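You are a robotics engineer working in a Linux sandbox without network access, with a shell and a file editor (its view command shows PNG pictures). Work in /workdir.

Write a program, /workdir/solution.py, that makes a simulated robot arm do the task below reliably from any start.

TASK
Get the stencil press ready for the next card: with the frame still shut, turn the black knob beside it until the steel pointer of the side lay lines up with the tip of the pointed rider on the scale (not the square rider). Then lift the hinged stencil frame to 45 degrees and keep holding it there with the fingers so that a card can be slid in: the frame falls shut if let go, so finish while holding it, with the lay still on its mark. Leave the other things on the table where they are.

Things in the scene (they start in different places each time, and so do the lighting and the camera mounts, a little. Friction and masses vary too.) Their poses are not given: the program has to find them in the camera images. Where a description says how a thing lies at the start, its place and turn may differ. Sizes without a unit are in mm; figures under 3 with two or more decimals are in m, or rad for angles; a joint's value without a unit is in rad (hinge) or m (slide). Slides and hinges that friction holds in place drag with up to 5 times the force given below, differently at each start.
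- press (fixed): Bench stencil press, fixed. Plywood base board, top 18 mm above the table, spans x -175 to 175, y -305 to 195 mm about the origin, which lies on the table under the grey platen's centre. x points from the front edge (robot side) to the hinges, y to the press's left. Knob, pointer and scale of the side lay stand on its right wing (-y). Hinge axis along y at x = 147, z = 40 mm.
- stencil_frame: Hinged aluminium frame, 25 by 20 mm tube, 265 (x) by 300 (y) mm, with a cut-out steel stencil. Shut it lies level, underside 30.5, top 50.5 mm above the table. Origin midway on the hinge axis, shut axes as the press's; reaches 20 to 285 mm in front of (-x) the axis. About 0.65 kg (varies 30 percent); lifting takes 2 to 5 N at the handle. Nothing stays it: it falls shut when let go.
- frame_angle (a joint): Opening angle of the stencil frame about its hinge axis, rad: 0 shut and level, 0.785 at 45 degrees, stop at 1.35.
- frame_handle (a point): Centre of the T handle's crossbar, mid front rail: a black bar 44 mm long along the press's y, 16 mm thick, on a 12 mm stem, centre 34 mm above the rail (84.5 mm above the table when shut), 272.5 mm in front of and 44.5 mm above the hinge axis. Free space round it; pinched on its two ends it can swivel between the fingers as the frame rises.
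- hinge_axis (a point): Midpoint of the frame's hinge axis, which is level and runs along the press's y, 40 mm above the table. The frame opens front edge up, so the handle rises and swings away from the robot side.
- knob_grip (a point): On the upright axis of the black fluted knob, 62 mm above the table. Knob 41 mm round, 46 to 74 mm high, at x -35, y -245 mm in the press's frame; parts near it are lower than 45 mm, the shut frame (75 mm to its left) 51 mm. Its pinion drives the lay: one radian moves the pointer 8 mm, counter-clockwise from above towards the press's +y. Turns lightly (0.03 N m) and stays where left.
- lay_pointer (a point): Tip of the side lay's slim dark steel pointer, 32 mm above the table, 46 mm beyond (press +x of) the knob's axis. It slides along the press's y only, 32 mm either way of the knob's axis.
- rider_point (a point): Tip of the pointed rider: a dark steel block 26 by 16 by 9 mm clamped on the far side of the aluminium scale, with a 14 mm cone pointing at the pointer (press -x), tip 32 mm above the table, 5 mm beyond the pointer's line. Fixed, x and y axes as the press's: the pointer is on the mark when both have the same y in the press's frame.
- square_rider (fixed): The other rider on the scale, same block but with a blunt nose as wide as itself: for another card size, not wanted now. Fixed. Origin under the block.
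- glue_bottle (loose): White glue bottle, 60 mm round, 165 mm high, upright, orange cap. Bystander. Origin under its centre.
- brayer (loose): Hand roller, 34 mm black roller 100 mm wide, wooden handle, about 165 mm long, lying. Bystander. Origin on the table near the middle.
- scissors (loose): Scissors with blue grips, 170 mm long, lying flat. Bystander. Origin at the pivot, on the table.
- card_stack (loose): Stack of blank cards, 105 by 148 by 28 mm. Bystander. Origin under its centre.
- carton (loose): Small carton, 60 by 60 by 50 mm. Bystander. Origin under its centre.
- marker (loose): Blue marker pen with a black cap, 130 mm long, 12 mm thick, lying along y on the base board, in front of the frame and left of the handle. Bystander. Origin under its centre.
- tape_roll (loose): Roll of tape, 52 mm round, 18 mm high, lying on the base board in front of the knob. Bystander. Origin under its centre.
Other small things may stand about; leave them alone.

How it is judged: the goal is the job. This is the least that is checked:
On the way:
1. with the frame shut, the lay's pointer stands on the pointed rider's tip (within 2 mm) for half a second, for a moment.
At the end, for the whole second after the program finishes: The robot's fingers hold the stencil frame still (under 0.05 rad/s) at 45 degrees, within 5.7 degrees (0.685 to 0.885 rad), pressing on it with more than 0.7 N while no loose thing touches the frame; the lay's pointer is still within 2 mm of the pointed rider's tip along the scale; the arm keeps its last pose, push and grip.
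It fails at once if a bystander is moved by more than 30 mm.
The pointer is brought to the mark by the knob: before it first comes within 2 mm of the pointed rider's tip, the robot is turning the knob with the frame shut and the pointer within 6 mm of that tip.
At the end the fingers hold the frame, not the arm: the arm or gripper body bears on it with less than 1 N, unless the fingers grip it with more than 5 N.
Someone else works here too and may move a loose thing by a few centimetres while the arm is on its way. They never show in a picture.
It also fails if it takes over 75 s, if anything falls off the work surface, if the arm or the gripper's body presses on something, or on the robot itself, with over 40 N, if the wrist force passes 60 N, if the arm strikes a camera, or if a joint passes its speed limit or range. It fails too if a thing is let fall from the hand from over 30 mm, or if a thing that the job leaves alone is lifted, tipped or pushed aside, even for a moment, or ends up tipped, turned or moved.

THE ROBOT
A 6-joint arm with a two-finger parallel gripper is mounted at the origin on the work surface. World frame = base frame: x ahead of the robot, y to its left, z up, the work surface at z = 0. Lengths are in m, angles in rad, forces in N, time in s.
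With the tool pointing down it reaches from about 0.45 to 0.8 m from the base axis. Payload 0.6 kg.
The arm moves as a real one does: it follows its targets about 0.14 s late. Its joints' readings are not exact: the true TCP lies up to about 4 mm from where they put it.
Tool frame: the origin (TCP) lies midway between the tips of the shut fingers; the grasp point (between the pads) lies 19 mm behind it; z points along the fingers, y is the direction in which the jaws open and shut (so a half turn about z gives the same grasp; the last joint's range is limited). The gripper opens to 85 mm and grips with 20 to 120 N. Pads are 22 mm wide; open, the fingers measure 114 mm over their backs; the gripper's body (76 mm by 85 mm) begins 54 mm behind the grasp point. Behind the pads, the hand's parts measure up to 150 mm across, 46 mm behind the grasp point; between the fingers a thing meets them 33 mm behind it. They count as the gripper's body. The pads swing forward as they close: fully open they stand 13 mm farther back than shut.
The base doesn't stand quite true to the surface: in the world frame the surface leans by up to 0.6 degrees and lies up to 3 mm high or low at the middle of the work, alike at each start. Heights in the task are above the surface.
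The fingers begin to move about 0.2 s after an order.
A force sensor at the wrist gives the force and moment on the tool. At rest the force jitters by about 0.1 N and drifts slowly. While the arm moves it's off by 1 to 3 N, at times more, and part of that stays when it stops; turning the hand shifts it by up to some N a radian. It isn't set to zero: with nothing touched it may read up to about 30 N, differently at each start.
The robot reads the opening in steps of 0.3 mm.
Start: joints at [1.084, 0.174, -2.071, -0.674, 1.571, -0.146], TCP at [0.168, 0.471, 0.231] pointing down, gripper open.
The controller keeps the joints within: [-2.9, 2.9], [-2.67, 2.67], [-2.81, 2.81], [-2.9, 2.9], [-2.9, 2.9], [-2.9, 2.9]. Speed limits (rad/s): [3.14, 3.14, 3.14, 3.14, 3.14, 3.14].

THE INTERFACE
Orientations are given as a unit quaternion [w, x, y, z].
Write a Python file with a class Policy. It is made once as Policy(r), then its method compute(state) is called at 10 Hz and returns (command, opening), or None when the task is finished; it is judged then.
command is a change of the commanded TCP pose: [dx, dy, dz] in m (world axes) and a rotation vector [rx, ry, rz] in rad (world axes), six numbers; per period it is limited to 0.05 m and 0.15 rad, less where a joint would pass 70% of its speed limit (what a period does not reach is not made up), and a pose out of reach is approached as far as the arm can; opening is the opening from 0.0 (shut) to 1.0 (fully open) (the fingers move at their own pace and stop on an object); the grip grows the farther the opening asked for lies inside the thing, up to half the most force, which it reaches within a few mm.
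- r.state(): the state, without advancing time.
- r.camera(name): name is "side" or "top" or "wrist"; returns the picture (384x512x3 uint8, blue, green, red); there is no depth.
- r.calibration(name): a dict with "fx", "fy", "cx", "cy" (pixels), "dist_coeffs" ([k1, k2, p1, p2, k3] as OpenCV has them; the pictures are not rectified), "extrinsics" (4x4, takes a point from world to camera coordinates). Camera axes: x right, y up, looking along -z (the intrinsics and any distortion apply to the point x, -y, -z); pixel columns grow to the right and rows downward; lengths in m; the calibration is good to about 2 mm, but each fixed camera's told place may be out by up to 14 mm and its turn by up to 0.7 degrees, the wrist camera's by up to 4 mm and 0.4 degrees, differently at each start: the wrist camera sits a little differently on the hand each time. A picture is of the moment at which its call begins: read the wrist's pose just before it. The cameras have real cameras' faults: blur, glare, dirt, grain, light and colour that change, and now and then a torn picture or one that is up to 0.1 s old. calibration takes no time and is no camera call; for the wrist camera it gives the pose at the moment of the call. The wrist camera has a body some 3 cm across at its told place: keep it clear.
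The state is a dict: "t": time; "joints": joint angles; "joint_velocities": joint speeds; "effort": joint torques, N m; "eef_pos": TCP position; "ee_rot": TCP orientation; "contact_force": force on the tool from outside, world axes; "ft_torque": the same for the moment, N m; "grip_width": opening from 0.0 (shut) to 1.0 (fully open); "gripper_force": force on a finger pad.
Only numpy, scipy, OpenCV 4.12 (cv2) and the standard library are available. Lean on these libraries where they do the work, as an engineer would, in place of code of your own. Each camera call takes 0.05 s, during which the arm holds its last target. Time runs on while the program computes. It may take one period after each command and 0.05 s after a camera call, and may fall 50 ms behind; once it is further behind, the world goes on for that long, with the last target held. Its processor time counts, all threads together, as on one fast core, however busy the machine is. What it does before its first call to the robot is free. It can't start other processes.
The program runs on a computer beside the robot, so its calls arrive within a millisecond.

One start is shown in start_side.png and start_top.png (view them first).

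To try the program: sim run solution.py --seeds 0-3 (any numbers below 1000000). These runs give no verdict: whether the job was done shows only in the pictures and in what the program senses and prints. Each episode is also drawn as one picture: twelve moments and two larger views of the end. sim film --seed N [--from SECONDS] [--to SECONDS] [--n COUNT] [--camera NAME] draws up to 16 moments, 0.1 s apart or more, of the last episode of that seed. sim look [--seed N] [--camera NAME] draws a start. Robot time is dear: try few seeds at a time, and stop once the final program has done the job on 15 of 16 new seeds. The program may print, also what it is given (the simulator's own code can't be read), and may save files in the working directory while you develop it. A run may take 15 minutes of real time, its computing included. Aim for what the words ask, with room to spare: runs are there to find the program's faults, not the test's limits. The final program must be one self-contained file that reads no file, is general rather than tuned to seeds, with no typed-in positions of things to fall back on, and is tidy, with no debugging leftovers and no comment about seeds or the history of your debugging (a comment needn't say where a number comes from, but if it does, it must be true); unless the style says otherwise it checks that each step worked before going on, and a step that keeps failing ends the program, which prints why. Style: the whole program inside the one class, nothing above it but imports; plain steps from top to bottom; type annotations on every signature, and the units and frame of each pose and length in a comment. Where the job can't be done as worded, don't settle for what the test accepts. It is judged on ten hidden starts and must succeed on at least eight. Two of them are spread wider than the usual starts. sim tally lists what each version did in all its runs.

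View /workdir/start_side.png

View /workdir/start_top.png

```bash
cd /workdir; ls -la; sim --help; sim run --help; sim look --help; sim film --help; python3 -c "import cv2,scipy,numpy;print(cv2.__version__,scipy.__version__,numpy.__version__)"; nproc
```

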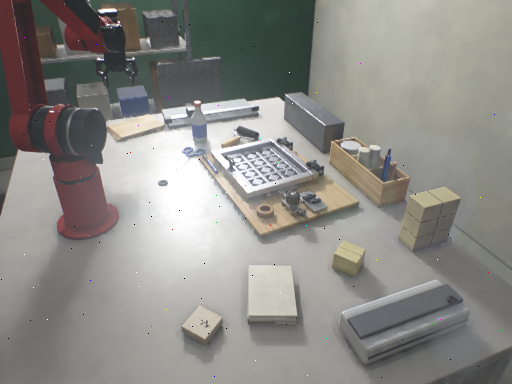

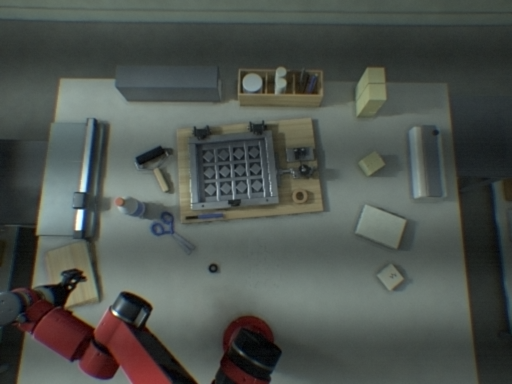

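```text
total 476
drwxr-xr-x  3 agent agent   4096 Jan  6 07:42 .
drwxr-xr-x 23 root  root    4096 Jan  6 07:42 ..
drwxr-xr-x  2 agent agent   4096 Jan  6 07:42 pics
-rw-r--r--  1 agent agent 251679 Jan  1  1970 start_side.png
-rw-r--r--  1 agent agent 219203 Jan  1  1970 start_top.png
usage: sim [-h] {run,look,film,tally} ...

positional arguments:
  {run,look,film,tally}

options:
  -h, --help            show this help message and exit
usage: sim run [-h] [--seeds SEEDS] [--film] program

positional arguments:
  program

options:
  -h, --help     show this help message and exit
  --seeds SEEDS
  --film
usage: sim look [-h] [--seed SEED] [--camera CAMERA]

options:
  -h, --help       show this help message and exit
  --seed SEED
  --camera CAMERA
usage: sim film [-h] [--seed SEED] [--from START] [--to STOP] [--n N]
                [--camera CAMERA]

options:
  -h, --help       show this help message and exit
  --seed SEED
  --from START
  --to STOP
  --n N
  --camera CAMERA
4.12.0 1.16.1 2.3.5
4
```

```bash
cd /workdir; for s in 1 2 3 4 5 6; do sim look --seed $s --camera top; done; sim look --seed 1 --camera wrist; ls pics; sim tally
```

```text
picture: /workdir/pics/look_1.png
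picture: /workdir/pics/look_2.png
picture: /workdir/pics/look_3.png
picture: /workdir/pics/look_4.png
picture: /workdir/pics/look_5.png
picture: /workdir/pics/look_6.png
picture: /workdir/pics/look_7.png
look_1.png
look_2.png
look_3.png
look_4.png
look_5.png
look_6.png
look_7.png
no runs yet
```

```bash
cd /workdir; python3 -c "
import cv2,numpy as np
im=[cv2.imread(f'pics/look_{i}.png') for i in range(1,8)]
print([i.shape for i in im])
cv2.imwrite('m.png',np.vstack([np.hstack(im[0:3]),np.hstack(im[3:6])]))
"
```

View /workdir/m.png

View /workdir/pics/look_7.png

```text
[(384, 512, 3), (384, 512, 3), (384, 512, 3), (384, 512, 3), (384, 512, 3), (384, 512, 3), (384, 512, 3)]
```

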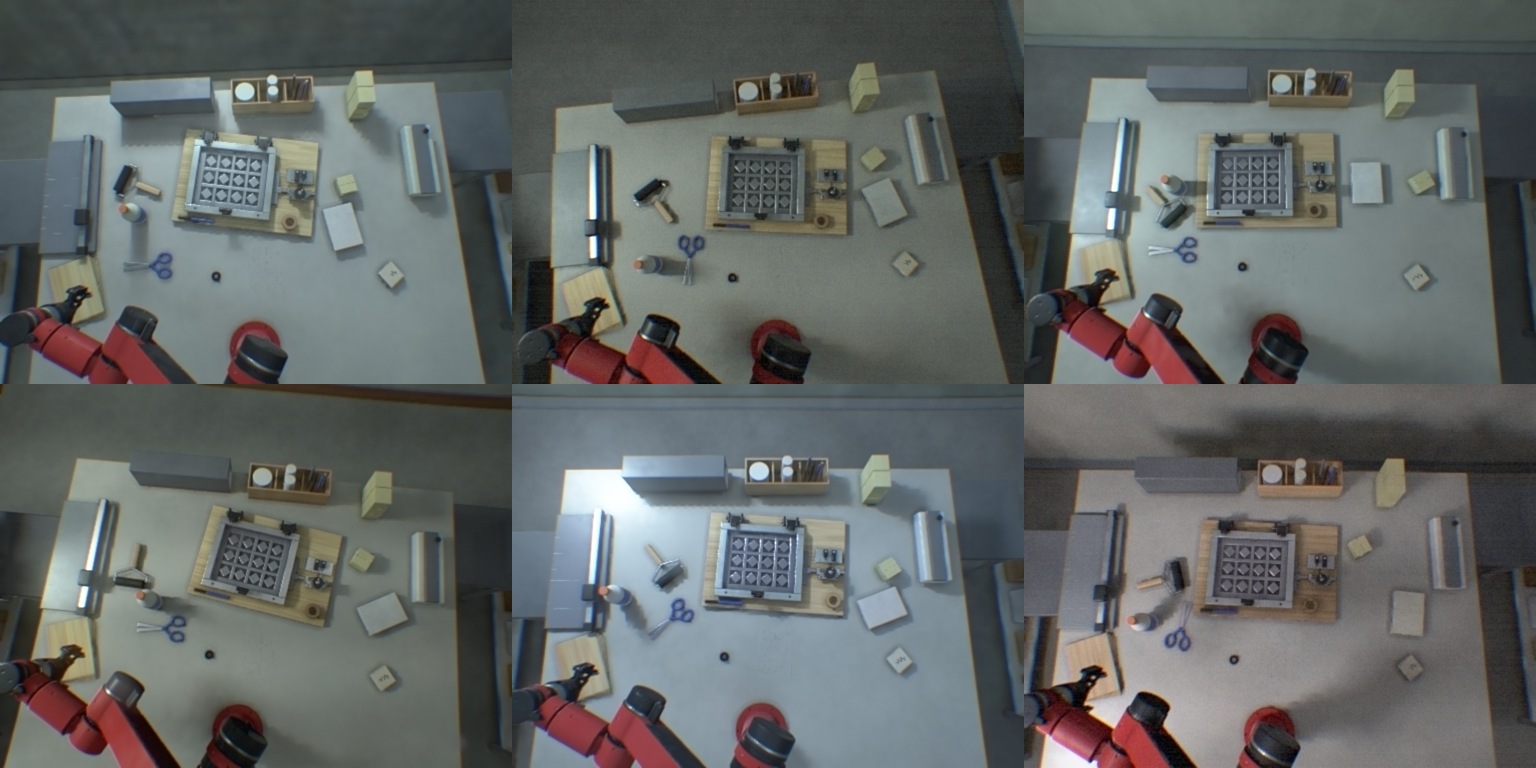

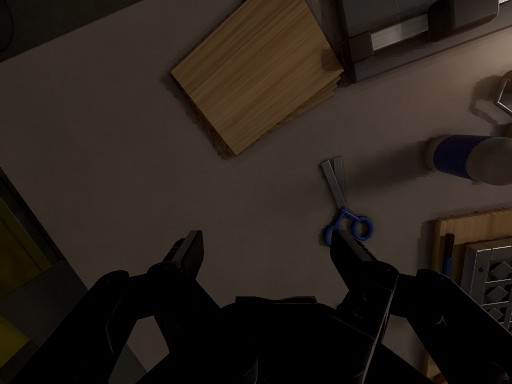

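```bash
cd /workdir; mkdir -p d; cat > probe0.py <<'E'
import numpy as np, pickle, time, os
class Policy:
    def __init__(s,r): s.r=r
    def compute(s,st):
        d={'state':st}
        for c in ('top','side','wrist'):
            d[c]=([s.r.camera(c) for _ in range(3 if c=='top' else 1)],s.r.calibration(c))
        n=len([f for f in os.listdir('/workdir/d') if f.startswith('s0_')])
        pickle.dump(d,open(f'/workdir/d/s0_{time.time():.3f}.pkl','wb'))
        if n==0:
            np.set_printoptions(precision=4,suppress=True)
            print(st)
            for c in ('top','side','wrist'): print(c,d[c][1])
        return None
E
time sim run probe0.py --seeds 0-0; ls d
```

```text
seed 0: ran (1.55 s)
  peaks (forces smoothed over 0.04 s; joint_speed as a share of its limit): {'wrist_N': 0.06, 'joint_speed': 0.0}
  printed:
    {'t': 0.0, 'joints': array([ 1.0837,  0.1737, -2.08  , -0.6686,  1.5708, -0.1463]), 'joint_velocities': array([ 0.0015, -0.0008, -0.0012, -0.0007, -0.0005,  0.0001]), 'effort': array([ -0.0531, -24.6072,  15.6445,  -4.6821,  -0.0168,   0.0153]), 'eef_pos': array([0.1652, 0.4667, 0.2263]), 'ee_rot': array([ 0.0032,  0.817 ,  0.5766, -0.0064]), 'contact_force': array([  5.4253,  10.5406, -17.6627]), 'ft_torque': array([ 0.272 , -0.3283, -0.1113]), 'gripper_force': 0.0, 'grip_width': 1.001592505854801}
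    top {'fx': 340.704, 'fy': 340.704, 'cx': 255.5, 'cy': 191.5, 'dist_coeffs': array([-0.05,  0.06,  0.  ,  0.  ,  0.  ]), 'extrinsics': array([[-0.013 , -0.9999, -0.009 , -0.0246],
           [ 0.9808, -0.0145,  0.1947, -0.5266],
           [-0.1948, -0.0063,  0.9808, -1.117 ],
           [ 0.    ,  0.    ,  0.    ,  1.    ]])}
    side {'fx': 391.672, 'fy': 391.672, 'cx': 253.02800000000002, 'cy': 173.652, 'dist_coeffs': array([0., 0., 0., 0., 0.]), 'extrinsics': array([[ 0.934 , -0.3574, -0.002 , -0.4926],
           [ 0.1764,  0.4562,  0.8722, -0.1394],
           [-0.3108, -0.815 ,  0.4891, -1.1336],
           [ 0.    ,  0.    ,  0.    ,  1.    ]])}
    wrist {'fx': 214.81066666666666, 'fy': 214.81066666666666, 'cx': 255.5, 'cy': 191.5, 'dist_coeffs': array([0., 0., 0., 0., 0.]), 'extrinsics': array([[ 0.942 , -0.3357, -0.002 ,  0.0128],
           [ 0.3203,  0.9006, -0.2938, -0.435 ],
           [ 0.1004,  0.2761,  0.9559, -0.5182],
           [ 0.    ,  0.    ,  0.    ,  1.    ]])}
1 run
s0_1799221443.586.pkl

real	0m4.358s
user	0m0.030s
sys	0m0.004s
```

```bash
cd /workdir; cat > lib.py <<'E'
import numpy as np, cv2, pickle, glob
from scipy.spatial.transform import Rotation as R
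np.set_printoptions(precision=4,suppress=True,linewidth=150)
def proj(c,P):
    E=np.asarray(c['extrinsics']);p=(np.asarray(P,float).reshape(-1,3)@E[:3,:3].T+E[:3,3])*[1,-1,-1]
    x=p[:,0]/p[:,2];y=p[:,1]/p[:,2];r2=x*x+y*y;k=c['dist_coeffs'];f=1+k[0]*r2+k[1]*r2*r2
    return np.c_[c['fx']*x*f+c['cx'],c['fy']*y*f+c['cy']]
def ortho(im,c,x0,x1,y0,y1,z,res,pose=(0,0,0)):
    xs=np.arange(x1,x0,-res);ys=np.arange(y1,y0,-res)
    X,Y=np.meshgrid(xs,ys,indexing='ij');cs,sn=np.cos(pose[2]),np.sin(pose[2])
    uv=proj(c,np.c_[pose[0]+cs*X.ravel()-sn*Y.ravel(),pose[1]+sn*X.ravel()+cs*Y.ravel(),np.full(X.size,z)]).astype(np.float32).reshape(*X.shape,2)
    return cv2.remap(im,uv[...,0],uv[...,1],cv2.INTER_CUBIC)
E
python3 -c "
from lib import *
d=pickle.load(open(glob.glob('d/s0*')[0],'rb'));s=d['state']
T=np.eye(4);T[:3,:3]=R.from_quat(s['ee_rot'],scalar_first=True).as_matrix();T[:3,3]=s['eef_pos']
print(T);print(np.linalg.inv(T)@np.linalg.inv(d['wrist'][1]['extrinsics']))
print(np.linalg.inv(d['top'][1]['extrinsics']));print(np.linalg.inv(d['side'][1]['extrinsics']))
cv2.imwrite('m.png',ortho(d['top'][0][0],d['top'][1],.2,1.0,-.5,.5,.018,.001))
"
```

View /workdir/m.png

```text
[[ 0.3351  0.9422 -0.0067  0.1652]
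 [ 0.9421 -0.3351 -0.0126  0.4667]
 [-0.0141 -0.0021 -0.9999  0.2263]
 [ 0.      0.      0.      1.    ]]
[[-0.0006  0.9599  0.2802  0.071 ]
 [ 1.      0.0006  0.0001 -0.0113]
 [-0.0001  0.2802 -0.9599 -0.1422]
 [ 0.      0.      0.      1.    ]]
[[-0.013   0.9808 -0.1948  0.2986]
 [-0.9999 -0.0145 -0.0063 -0.0393]
 [-0.009   0.1947  0.9808  1.1979]
 [ 0.      0.      0.      1.    ]]
[[ 0.934   0.1764 -0.3108  0.1323]
 [-0.3574  0.4562 -0.815  -1.0363]
 [-0.002   0.8722  0.4891  0.675 ]
 [ 0.      0.      0.      1.    ]]
```

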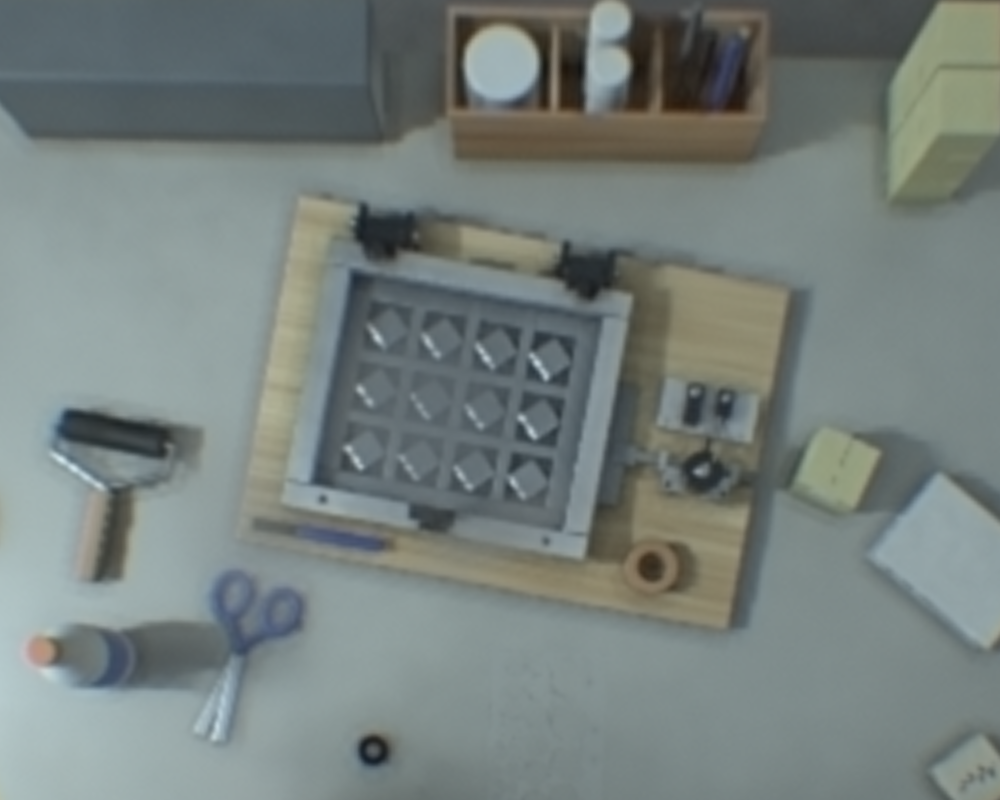

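```bash
cd /workdir; cat >> lib.py <<'E'
def coarse(im,c):
    res=.004
    o=ortho(im,c,.2,1.04,-.56,.56,.018,res).astype(np.float32)+8
    f=np.log((o[...,2]+o[...,1])/(2*o[...,0]))
    best=(-1,)
    n=85
    gx,gy=np.meshgrid(np.arange(70,-71,-1)*res,np.arange(n,-n-1,-1)*res,indexing='ij')
    for a in np.radians(np.arange(-30,30.1,1.5)):
        x=np.cos(a)*gx+np.sin(a)*gy;y=-np.sin(a)*gx+np.cos(a)*gy-.055
        t=((abs(x)<.175)&(abs(y+.055)<.25)&~((abs(x-.004)<.137)&(abs(y)<.154))).astype(np.float32)
        m=((abs(x)<.205)&(abs(y+.055)<.28))
        t=np.where(m,t-t[m].mean(),0).astype(np.float32)
        s=cv2.matchTemplate(f,t,cv2.TM_CCOEFF_NORMED)
        _,v,_,l=cv2.minMaxLoc(s)
        if v>best[0]:
            cx=1.04-(l[1]+70)*res;cy=.56-(l[0]+n)*res
            best=(v,cx-np.sin(a)*.055,cy+np.cos(a)*.055,a)
    return best
E
python3 -c "
from lib import *
import time
d=pickle.load(open(glob.glob('d/s0*')[0],'rb'))
t=time.time();b=coarse(d['top'][0][0],d['top'][1]);print(b,time.time()-t)
for i in range(1,7): print(coarse(cv2.imread(f'pics/look_{i}.png'),d['top'][1]))
"
cat > probe1_tail.py <<'E'
import time
class Policy:
    def __init__(s,r): s.r=r; s.g=s.run(); s.op=1.0; s.log=[]; s.shots=[]
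    def compute(s,st):
        s.st=st; s.log.append(st)
        return next(s.g,None)
    def rot(s,yaw): return R.from_euler('z',yaw)*R.from_euler('x',np.pi)
    def move(s,p,yaw,v=.3,w=1.2):
        p=np.array(p);R1=s.rot(yaw)
        p0=s.p.copy();R0=s.R;rv=(R1*R0.inv()).as_rotvec()
        n=int(np.ceil(max(np.linalg.norm(p-p0)/v,np.linalg.norm(rv)/w,.2)*15))
        pol=lambda q:np.array([np.hypot(q[0],q[1]),np.arctan2(q[1],q[0]),q[2]])
        for i in range(1,n+1):
            u=i/n;u=u*u*(3-2*u);q=pol(p0)*(1-u)+pol(p)*u;q=np.array([q[0]*np.cos(q[1]),q[0]*np.sin(q[1]),q[2]])
            Rn=R.from_rotvec(rv*u)*R0
            c=np.r_[q-s.p,(Rn*s.R.inv()).as_rotvec()];s.p=q;s.R=Rn
            yield c,s.op
        for i in range(5): yield np.zeros(6),s.op
        print(round(s.st['t'],1),'err',s.st['eef_pos']-p,(R.from_quat(s.st['ee_rot'],scalar_first=True)*R1.inv()).as_rotvec(),s.st['joints'],s.st['contact_force'])
    def shot(s,name):
        for i in range(2):
            st=s.r.state();c=s.r.calibration('wrist');s.shots.append((name,st,c,s.r.camera('wrist')))
            yield np.zeros(6),s.op
    def run(s):
        c=s.r.calibration('top');ims=[s.r.camera('top') for i in range(3)]
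        b=coarse(np.median(ims,0).astype(np.uint8),c);print(b)
        yield np.zeros(6),s.op
        s.p=s.st['eef_pos'].copy();s.R=R.from_quat(s.st['ee_rot'],scalar_first=True)
        a=b[3];W=lambda x,y,z:np.array([b[1]+np.cos(a)*x-np.sin(a)*y,b[2]+np.sin(a)*x+np.cos(a)*y,z])
        yield from s.move(W(-.08,0,.26),a);yield from s.shot('mid')
        yield from s.move(W(-.125,0,.125),a);yield from s.shot('handle')
        yield from s.move(W(-.06,-.245,.18),a);yield from s.shot('high')
        yield from s.move(W(-.035,-.245,.10),a);yield from s.shot('knob')
        yield from s.move(W(-.035,-.245,.10),a+1.57);yield from s.shot('knob+')
        yield from s.move(W(-.035,-.245,.10),a-1.57);yield from s.shot('knob-')
        pickle.dump(dict(top=(ims,c),b=b,shots=s.shots,log=s.log),open(f'/workdir/d/p1_{time.time():.3f}.pkl','wb'))
E
cat lib.py probe1_tail.py > probe1.py
```

```text
(0.6346208453178406, np.float64(0.5940229539020682), np.float64(0.03807901991601749), np.float64(-0.1832595714594046)) 0.09541988372802734
(0.6813309788703918, np.float64(0.579178940572103), np.float64(0.054529467375559575), np.float64(-0.1308996938995747))
(0.6902349591255188, np.float64(0.562878477593362), np.float64(-0.013075375588498389), np.float64(-0.05235987755982989))
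(0.6932913661003113, np.float64(0.5800000000000001), np.float64(0.07100000000000001), np.float64(0.0))
(0.632098913192749, np.float64(0.5902350474806387), np.float64(-0.014874079554101194), np.float64(-0.2617993877991494))
(0.6542311906814575, np.float64(0.5843152502650315), np.float64(-0.005169546644677905), np.float64(-0.07853981633974483))
(0.6823140382766724, np.float64(0.5603152502650315), np.float64(0.06683045335532205), np.float64(-0.07853981633974483))
```

```bash
cd /workdir; sim run probe1.py --seeds 0-1; cat > v.py <<'E'
from lib import *
import sys
def gam(im):
    f=im.astype(np.float32);f/=np.percentile(f,98);return (np.clip(f,0,1)**.7*255).astype(np.uint8)
if __name__=='__main__':
  for k,f in enumerate(sorted(glob.glob('d/p1_*'))):
    d=pickle.load(open(f,'rb'));im=[gam(s[3]) for s in d['shots'][::2]]
    cv2.imwrite(f'm{k}.png',np.vstack([np.hstack(im[:3]),np.hstack(im[3:6])]))
E
python3 v.py
```

View /workdir/m0.png

View /workdir/m1.png

```text
seed 0: ran (17.8 s, 0.05 s of it while the program computed)
  peaks (forces smoothed over 0.04 s; joint_speed as a share of its limit): {'wrist_N': 1.41, 'joint_speed': 0.38}
  printed:
    (0.6347206234931946, np.float64(0.5940229539020682), np.float64(0.03807901991601749), np.float64(-0.1832595714594046))
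    3.6 err [0.0023 0.0046 0.005 ] [-0.0047 -0.0135  0.0004] [-0.0272  0.1648 -1.9507 -0.5583  1.5665  0.1547] [  6.0356   9.723  -17.7658]
    5.2 err [0.003  0.0043 0.0058] [-0.0045 -0.0153 -0.0002] [-0.013   0.401  -2.3032 -1.1488  1.5664  0.1695] [  6.1628   9.3104 -17.8508]
    7.3 err [0.0024 0.0049 0.0049] [-0.0045 -0.0132  0.0007] [-0.5016  0.3381 -2.0721 -0.8532  1.5732 -0.32  ] [  6.3792   9.7022 -17.7691]
    8.6 err [0.0029 0.0041 0.006 ] [-0.0052 -0.0154 -0.0001] [-0.4881  0.5916 -2.0557 -1.0926  1.5734 -0.3057] [  6.3159   9.427  -17.6194]
    11.4 err [0.0023 0.0045 0.005 ] [ 0.0136 -0.0045 -0.    ] [-0.4929  0.5886 -2.0422 -1.0576  1.5849 -1.8806] [  4.9889  10.5423 -17.5877]
    16.2 err [0.0024 0.0044 0.0051] [-0.0136  0.0046 -0.    ] [-0.4809  0.5908 -2.0432 -1.0655  1.5566  1.2715] [  5.1893   8.5212 -17.708 ]
seed 1: ran (17.45 s)
  peaks (forces smoothed over 0.04 s; joint_speed as a share of its limit): {'wrist_N': 1.48, 'joint_speed': 0.38}
  printed:
    (0.6821282505989075, np.float64(0.5686038955772128), np.float64(0.07832285873273259), np.float64(-0.15707963267948966))
    3.2 err [0.0023 0.0047 0.005 ] [-0.0043 -0.0137  0.0005] [ 0.0492  0.1128 -2.013  -0.5684  1.5659  0.2048] [ 0.8911 -9.5827 -4.6867]
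    4.8 err [0.003  0.0044 0.0058] [-0.0042 -0.0154 -0.0002] [ 0.0689  0.3708 -2.368  -1.1831  1.5656  0.2252] [ 1.0321 -9.7008 -4.45  ]
    7.0 err [0.0023 0.0048 0.0049] [-0.0041 -0.0134  0.0007] [-0.4532  0.2712 -2.1771 -0.8915  1.5729 -0.2977] [ 0.768  -9.53   -4.6505]
    8.2 err [0.0029 0.0041 0.006 ] [-0.005  -0.0156  0.    ] [-0.4398  0.5469 -2.1682 -1.1605  1.5729 -0.2836] [ 0.5346 -9.8591 -4.537 ]
    11.1 err [0.0023 0.0045 0.005 ] [ 0.0137 -0.0041  0.0001] [-0.4451  0.5426 -2.1554 -1.1251  1.585  -1.859 ] [ 1.8771 -9.673  -4.5558]
    15.8 err [0.0023 0.0044 0.0051] [-0.0137  0.0043 -0.0001] [-0.4324  0.545  -2.1556 -1.1316  1.5566  1.2939] [ 0.7846 -8.7848 -4.4519]
seed 0 drawn, picture: /workdir/pics/film_3_0.png
seed 1 drawn, picture: /workdir/pics/film_3_1.png
2 run
```

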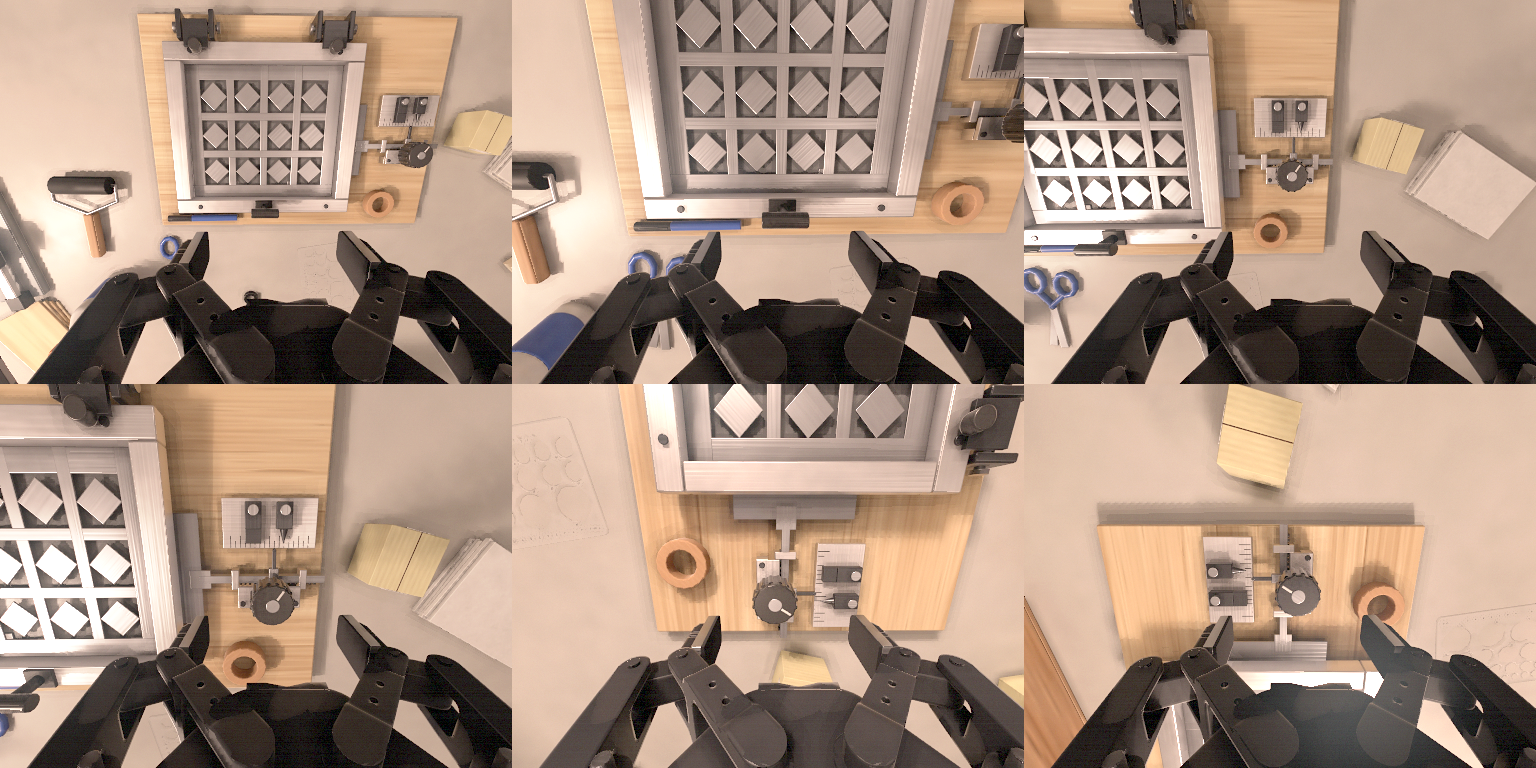

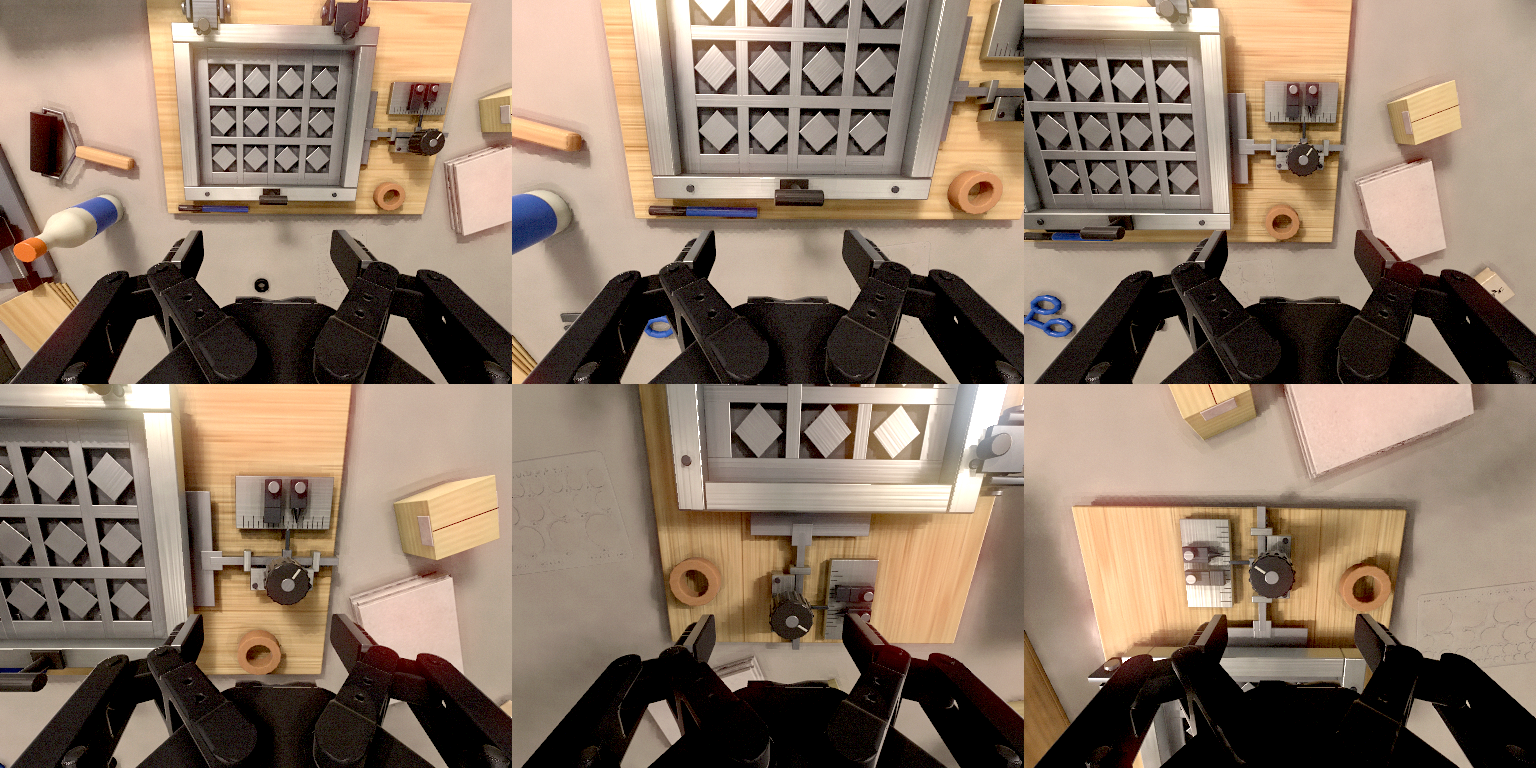

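```bash
cd /workdir; cat > v2.py <<'E'
from v import *
rows=[]
for k,f in enumerate(sorted(glob.glob('d/p1_*'))):
    d=pickle.load(open(f,'rb'));b=d['b'][1:]
    rows.append(np.hstack([gam(ortho(s[3],s[2],-.08,.085,-.31,-.185,.032,.00025,b)) for s in d['shots'][6::2]]))
cv2.imwrite('m.png',np.vstack(rows))
d=pickle.load(open(sorted(glob.glob('d/p1_*'))[0],'rb'))
for s in d['log'][:8]: print(s['t'],s['eef_pos'],s['joints'])
print([s[3].mean() for s in d['shots']])
E
python3 v2.py
```

View /workdir/m.png

```text
0.0 [0.1652 0.4667 0.2263] [ 1.0837  0.1737 -2.08   -0.6686  1.5708 -0.1463]
0.3 [0.1652 0.4666 0.2262] [ 1.0837  0.1737 -2.08   -0.6686  1.5708 -0.1462]
0.4 [0.1652 0.4666 0.2262] [ 1.0837  0.1737 -2.08   -0.6686  1.5709 -0.1462]
0.5 [0.1671 0.4668 0.227 ] [ 1.0804  0.1739 -2.0782 -0.6685  1.571  -0.1453]
0.6 [0.1729 0.4671 0.2294] [ 1.0704  0.1735 -2.0734 -0.6696  1.5709 -0.1424]
0.7 [0.1817 0.4653 0.231 ] [ 1.0529  0.1734 -2.0698 -0.6695  1.571  -0.1375]
0.8 [0.1936 0.4617 0.2324] [ 1.0287  0.1732 -2.0658 -0.6677  1.5706 -0.1309]
0.9 [0.208  0.4562 0.2334] [ 0.9984  0.1731 -2.0619 -0.6641  1.5703 -0.1226]
[np.float64(119.40098063151042), np.float64(119.48613145616319), np.float64(112.06591288248698), np.float64(112.09107123480902), np.float64(115.94306945800781), np.float64(115.88910590277777), np.float64(117.24393717447917), np.float64(117.24715508355035), np.float64(112.76136440700955), np.float64(112.6989034016927), np.float64(113.31416829427083), np.float64(113.35894605848524)]
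```

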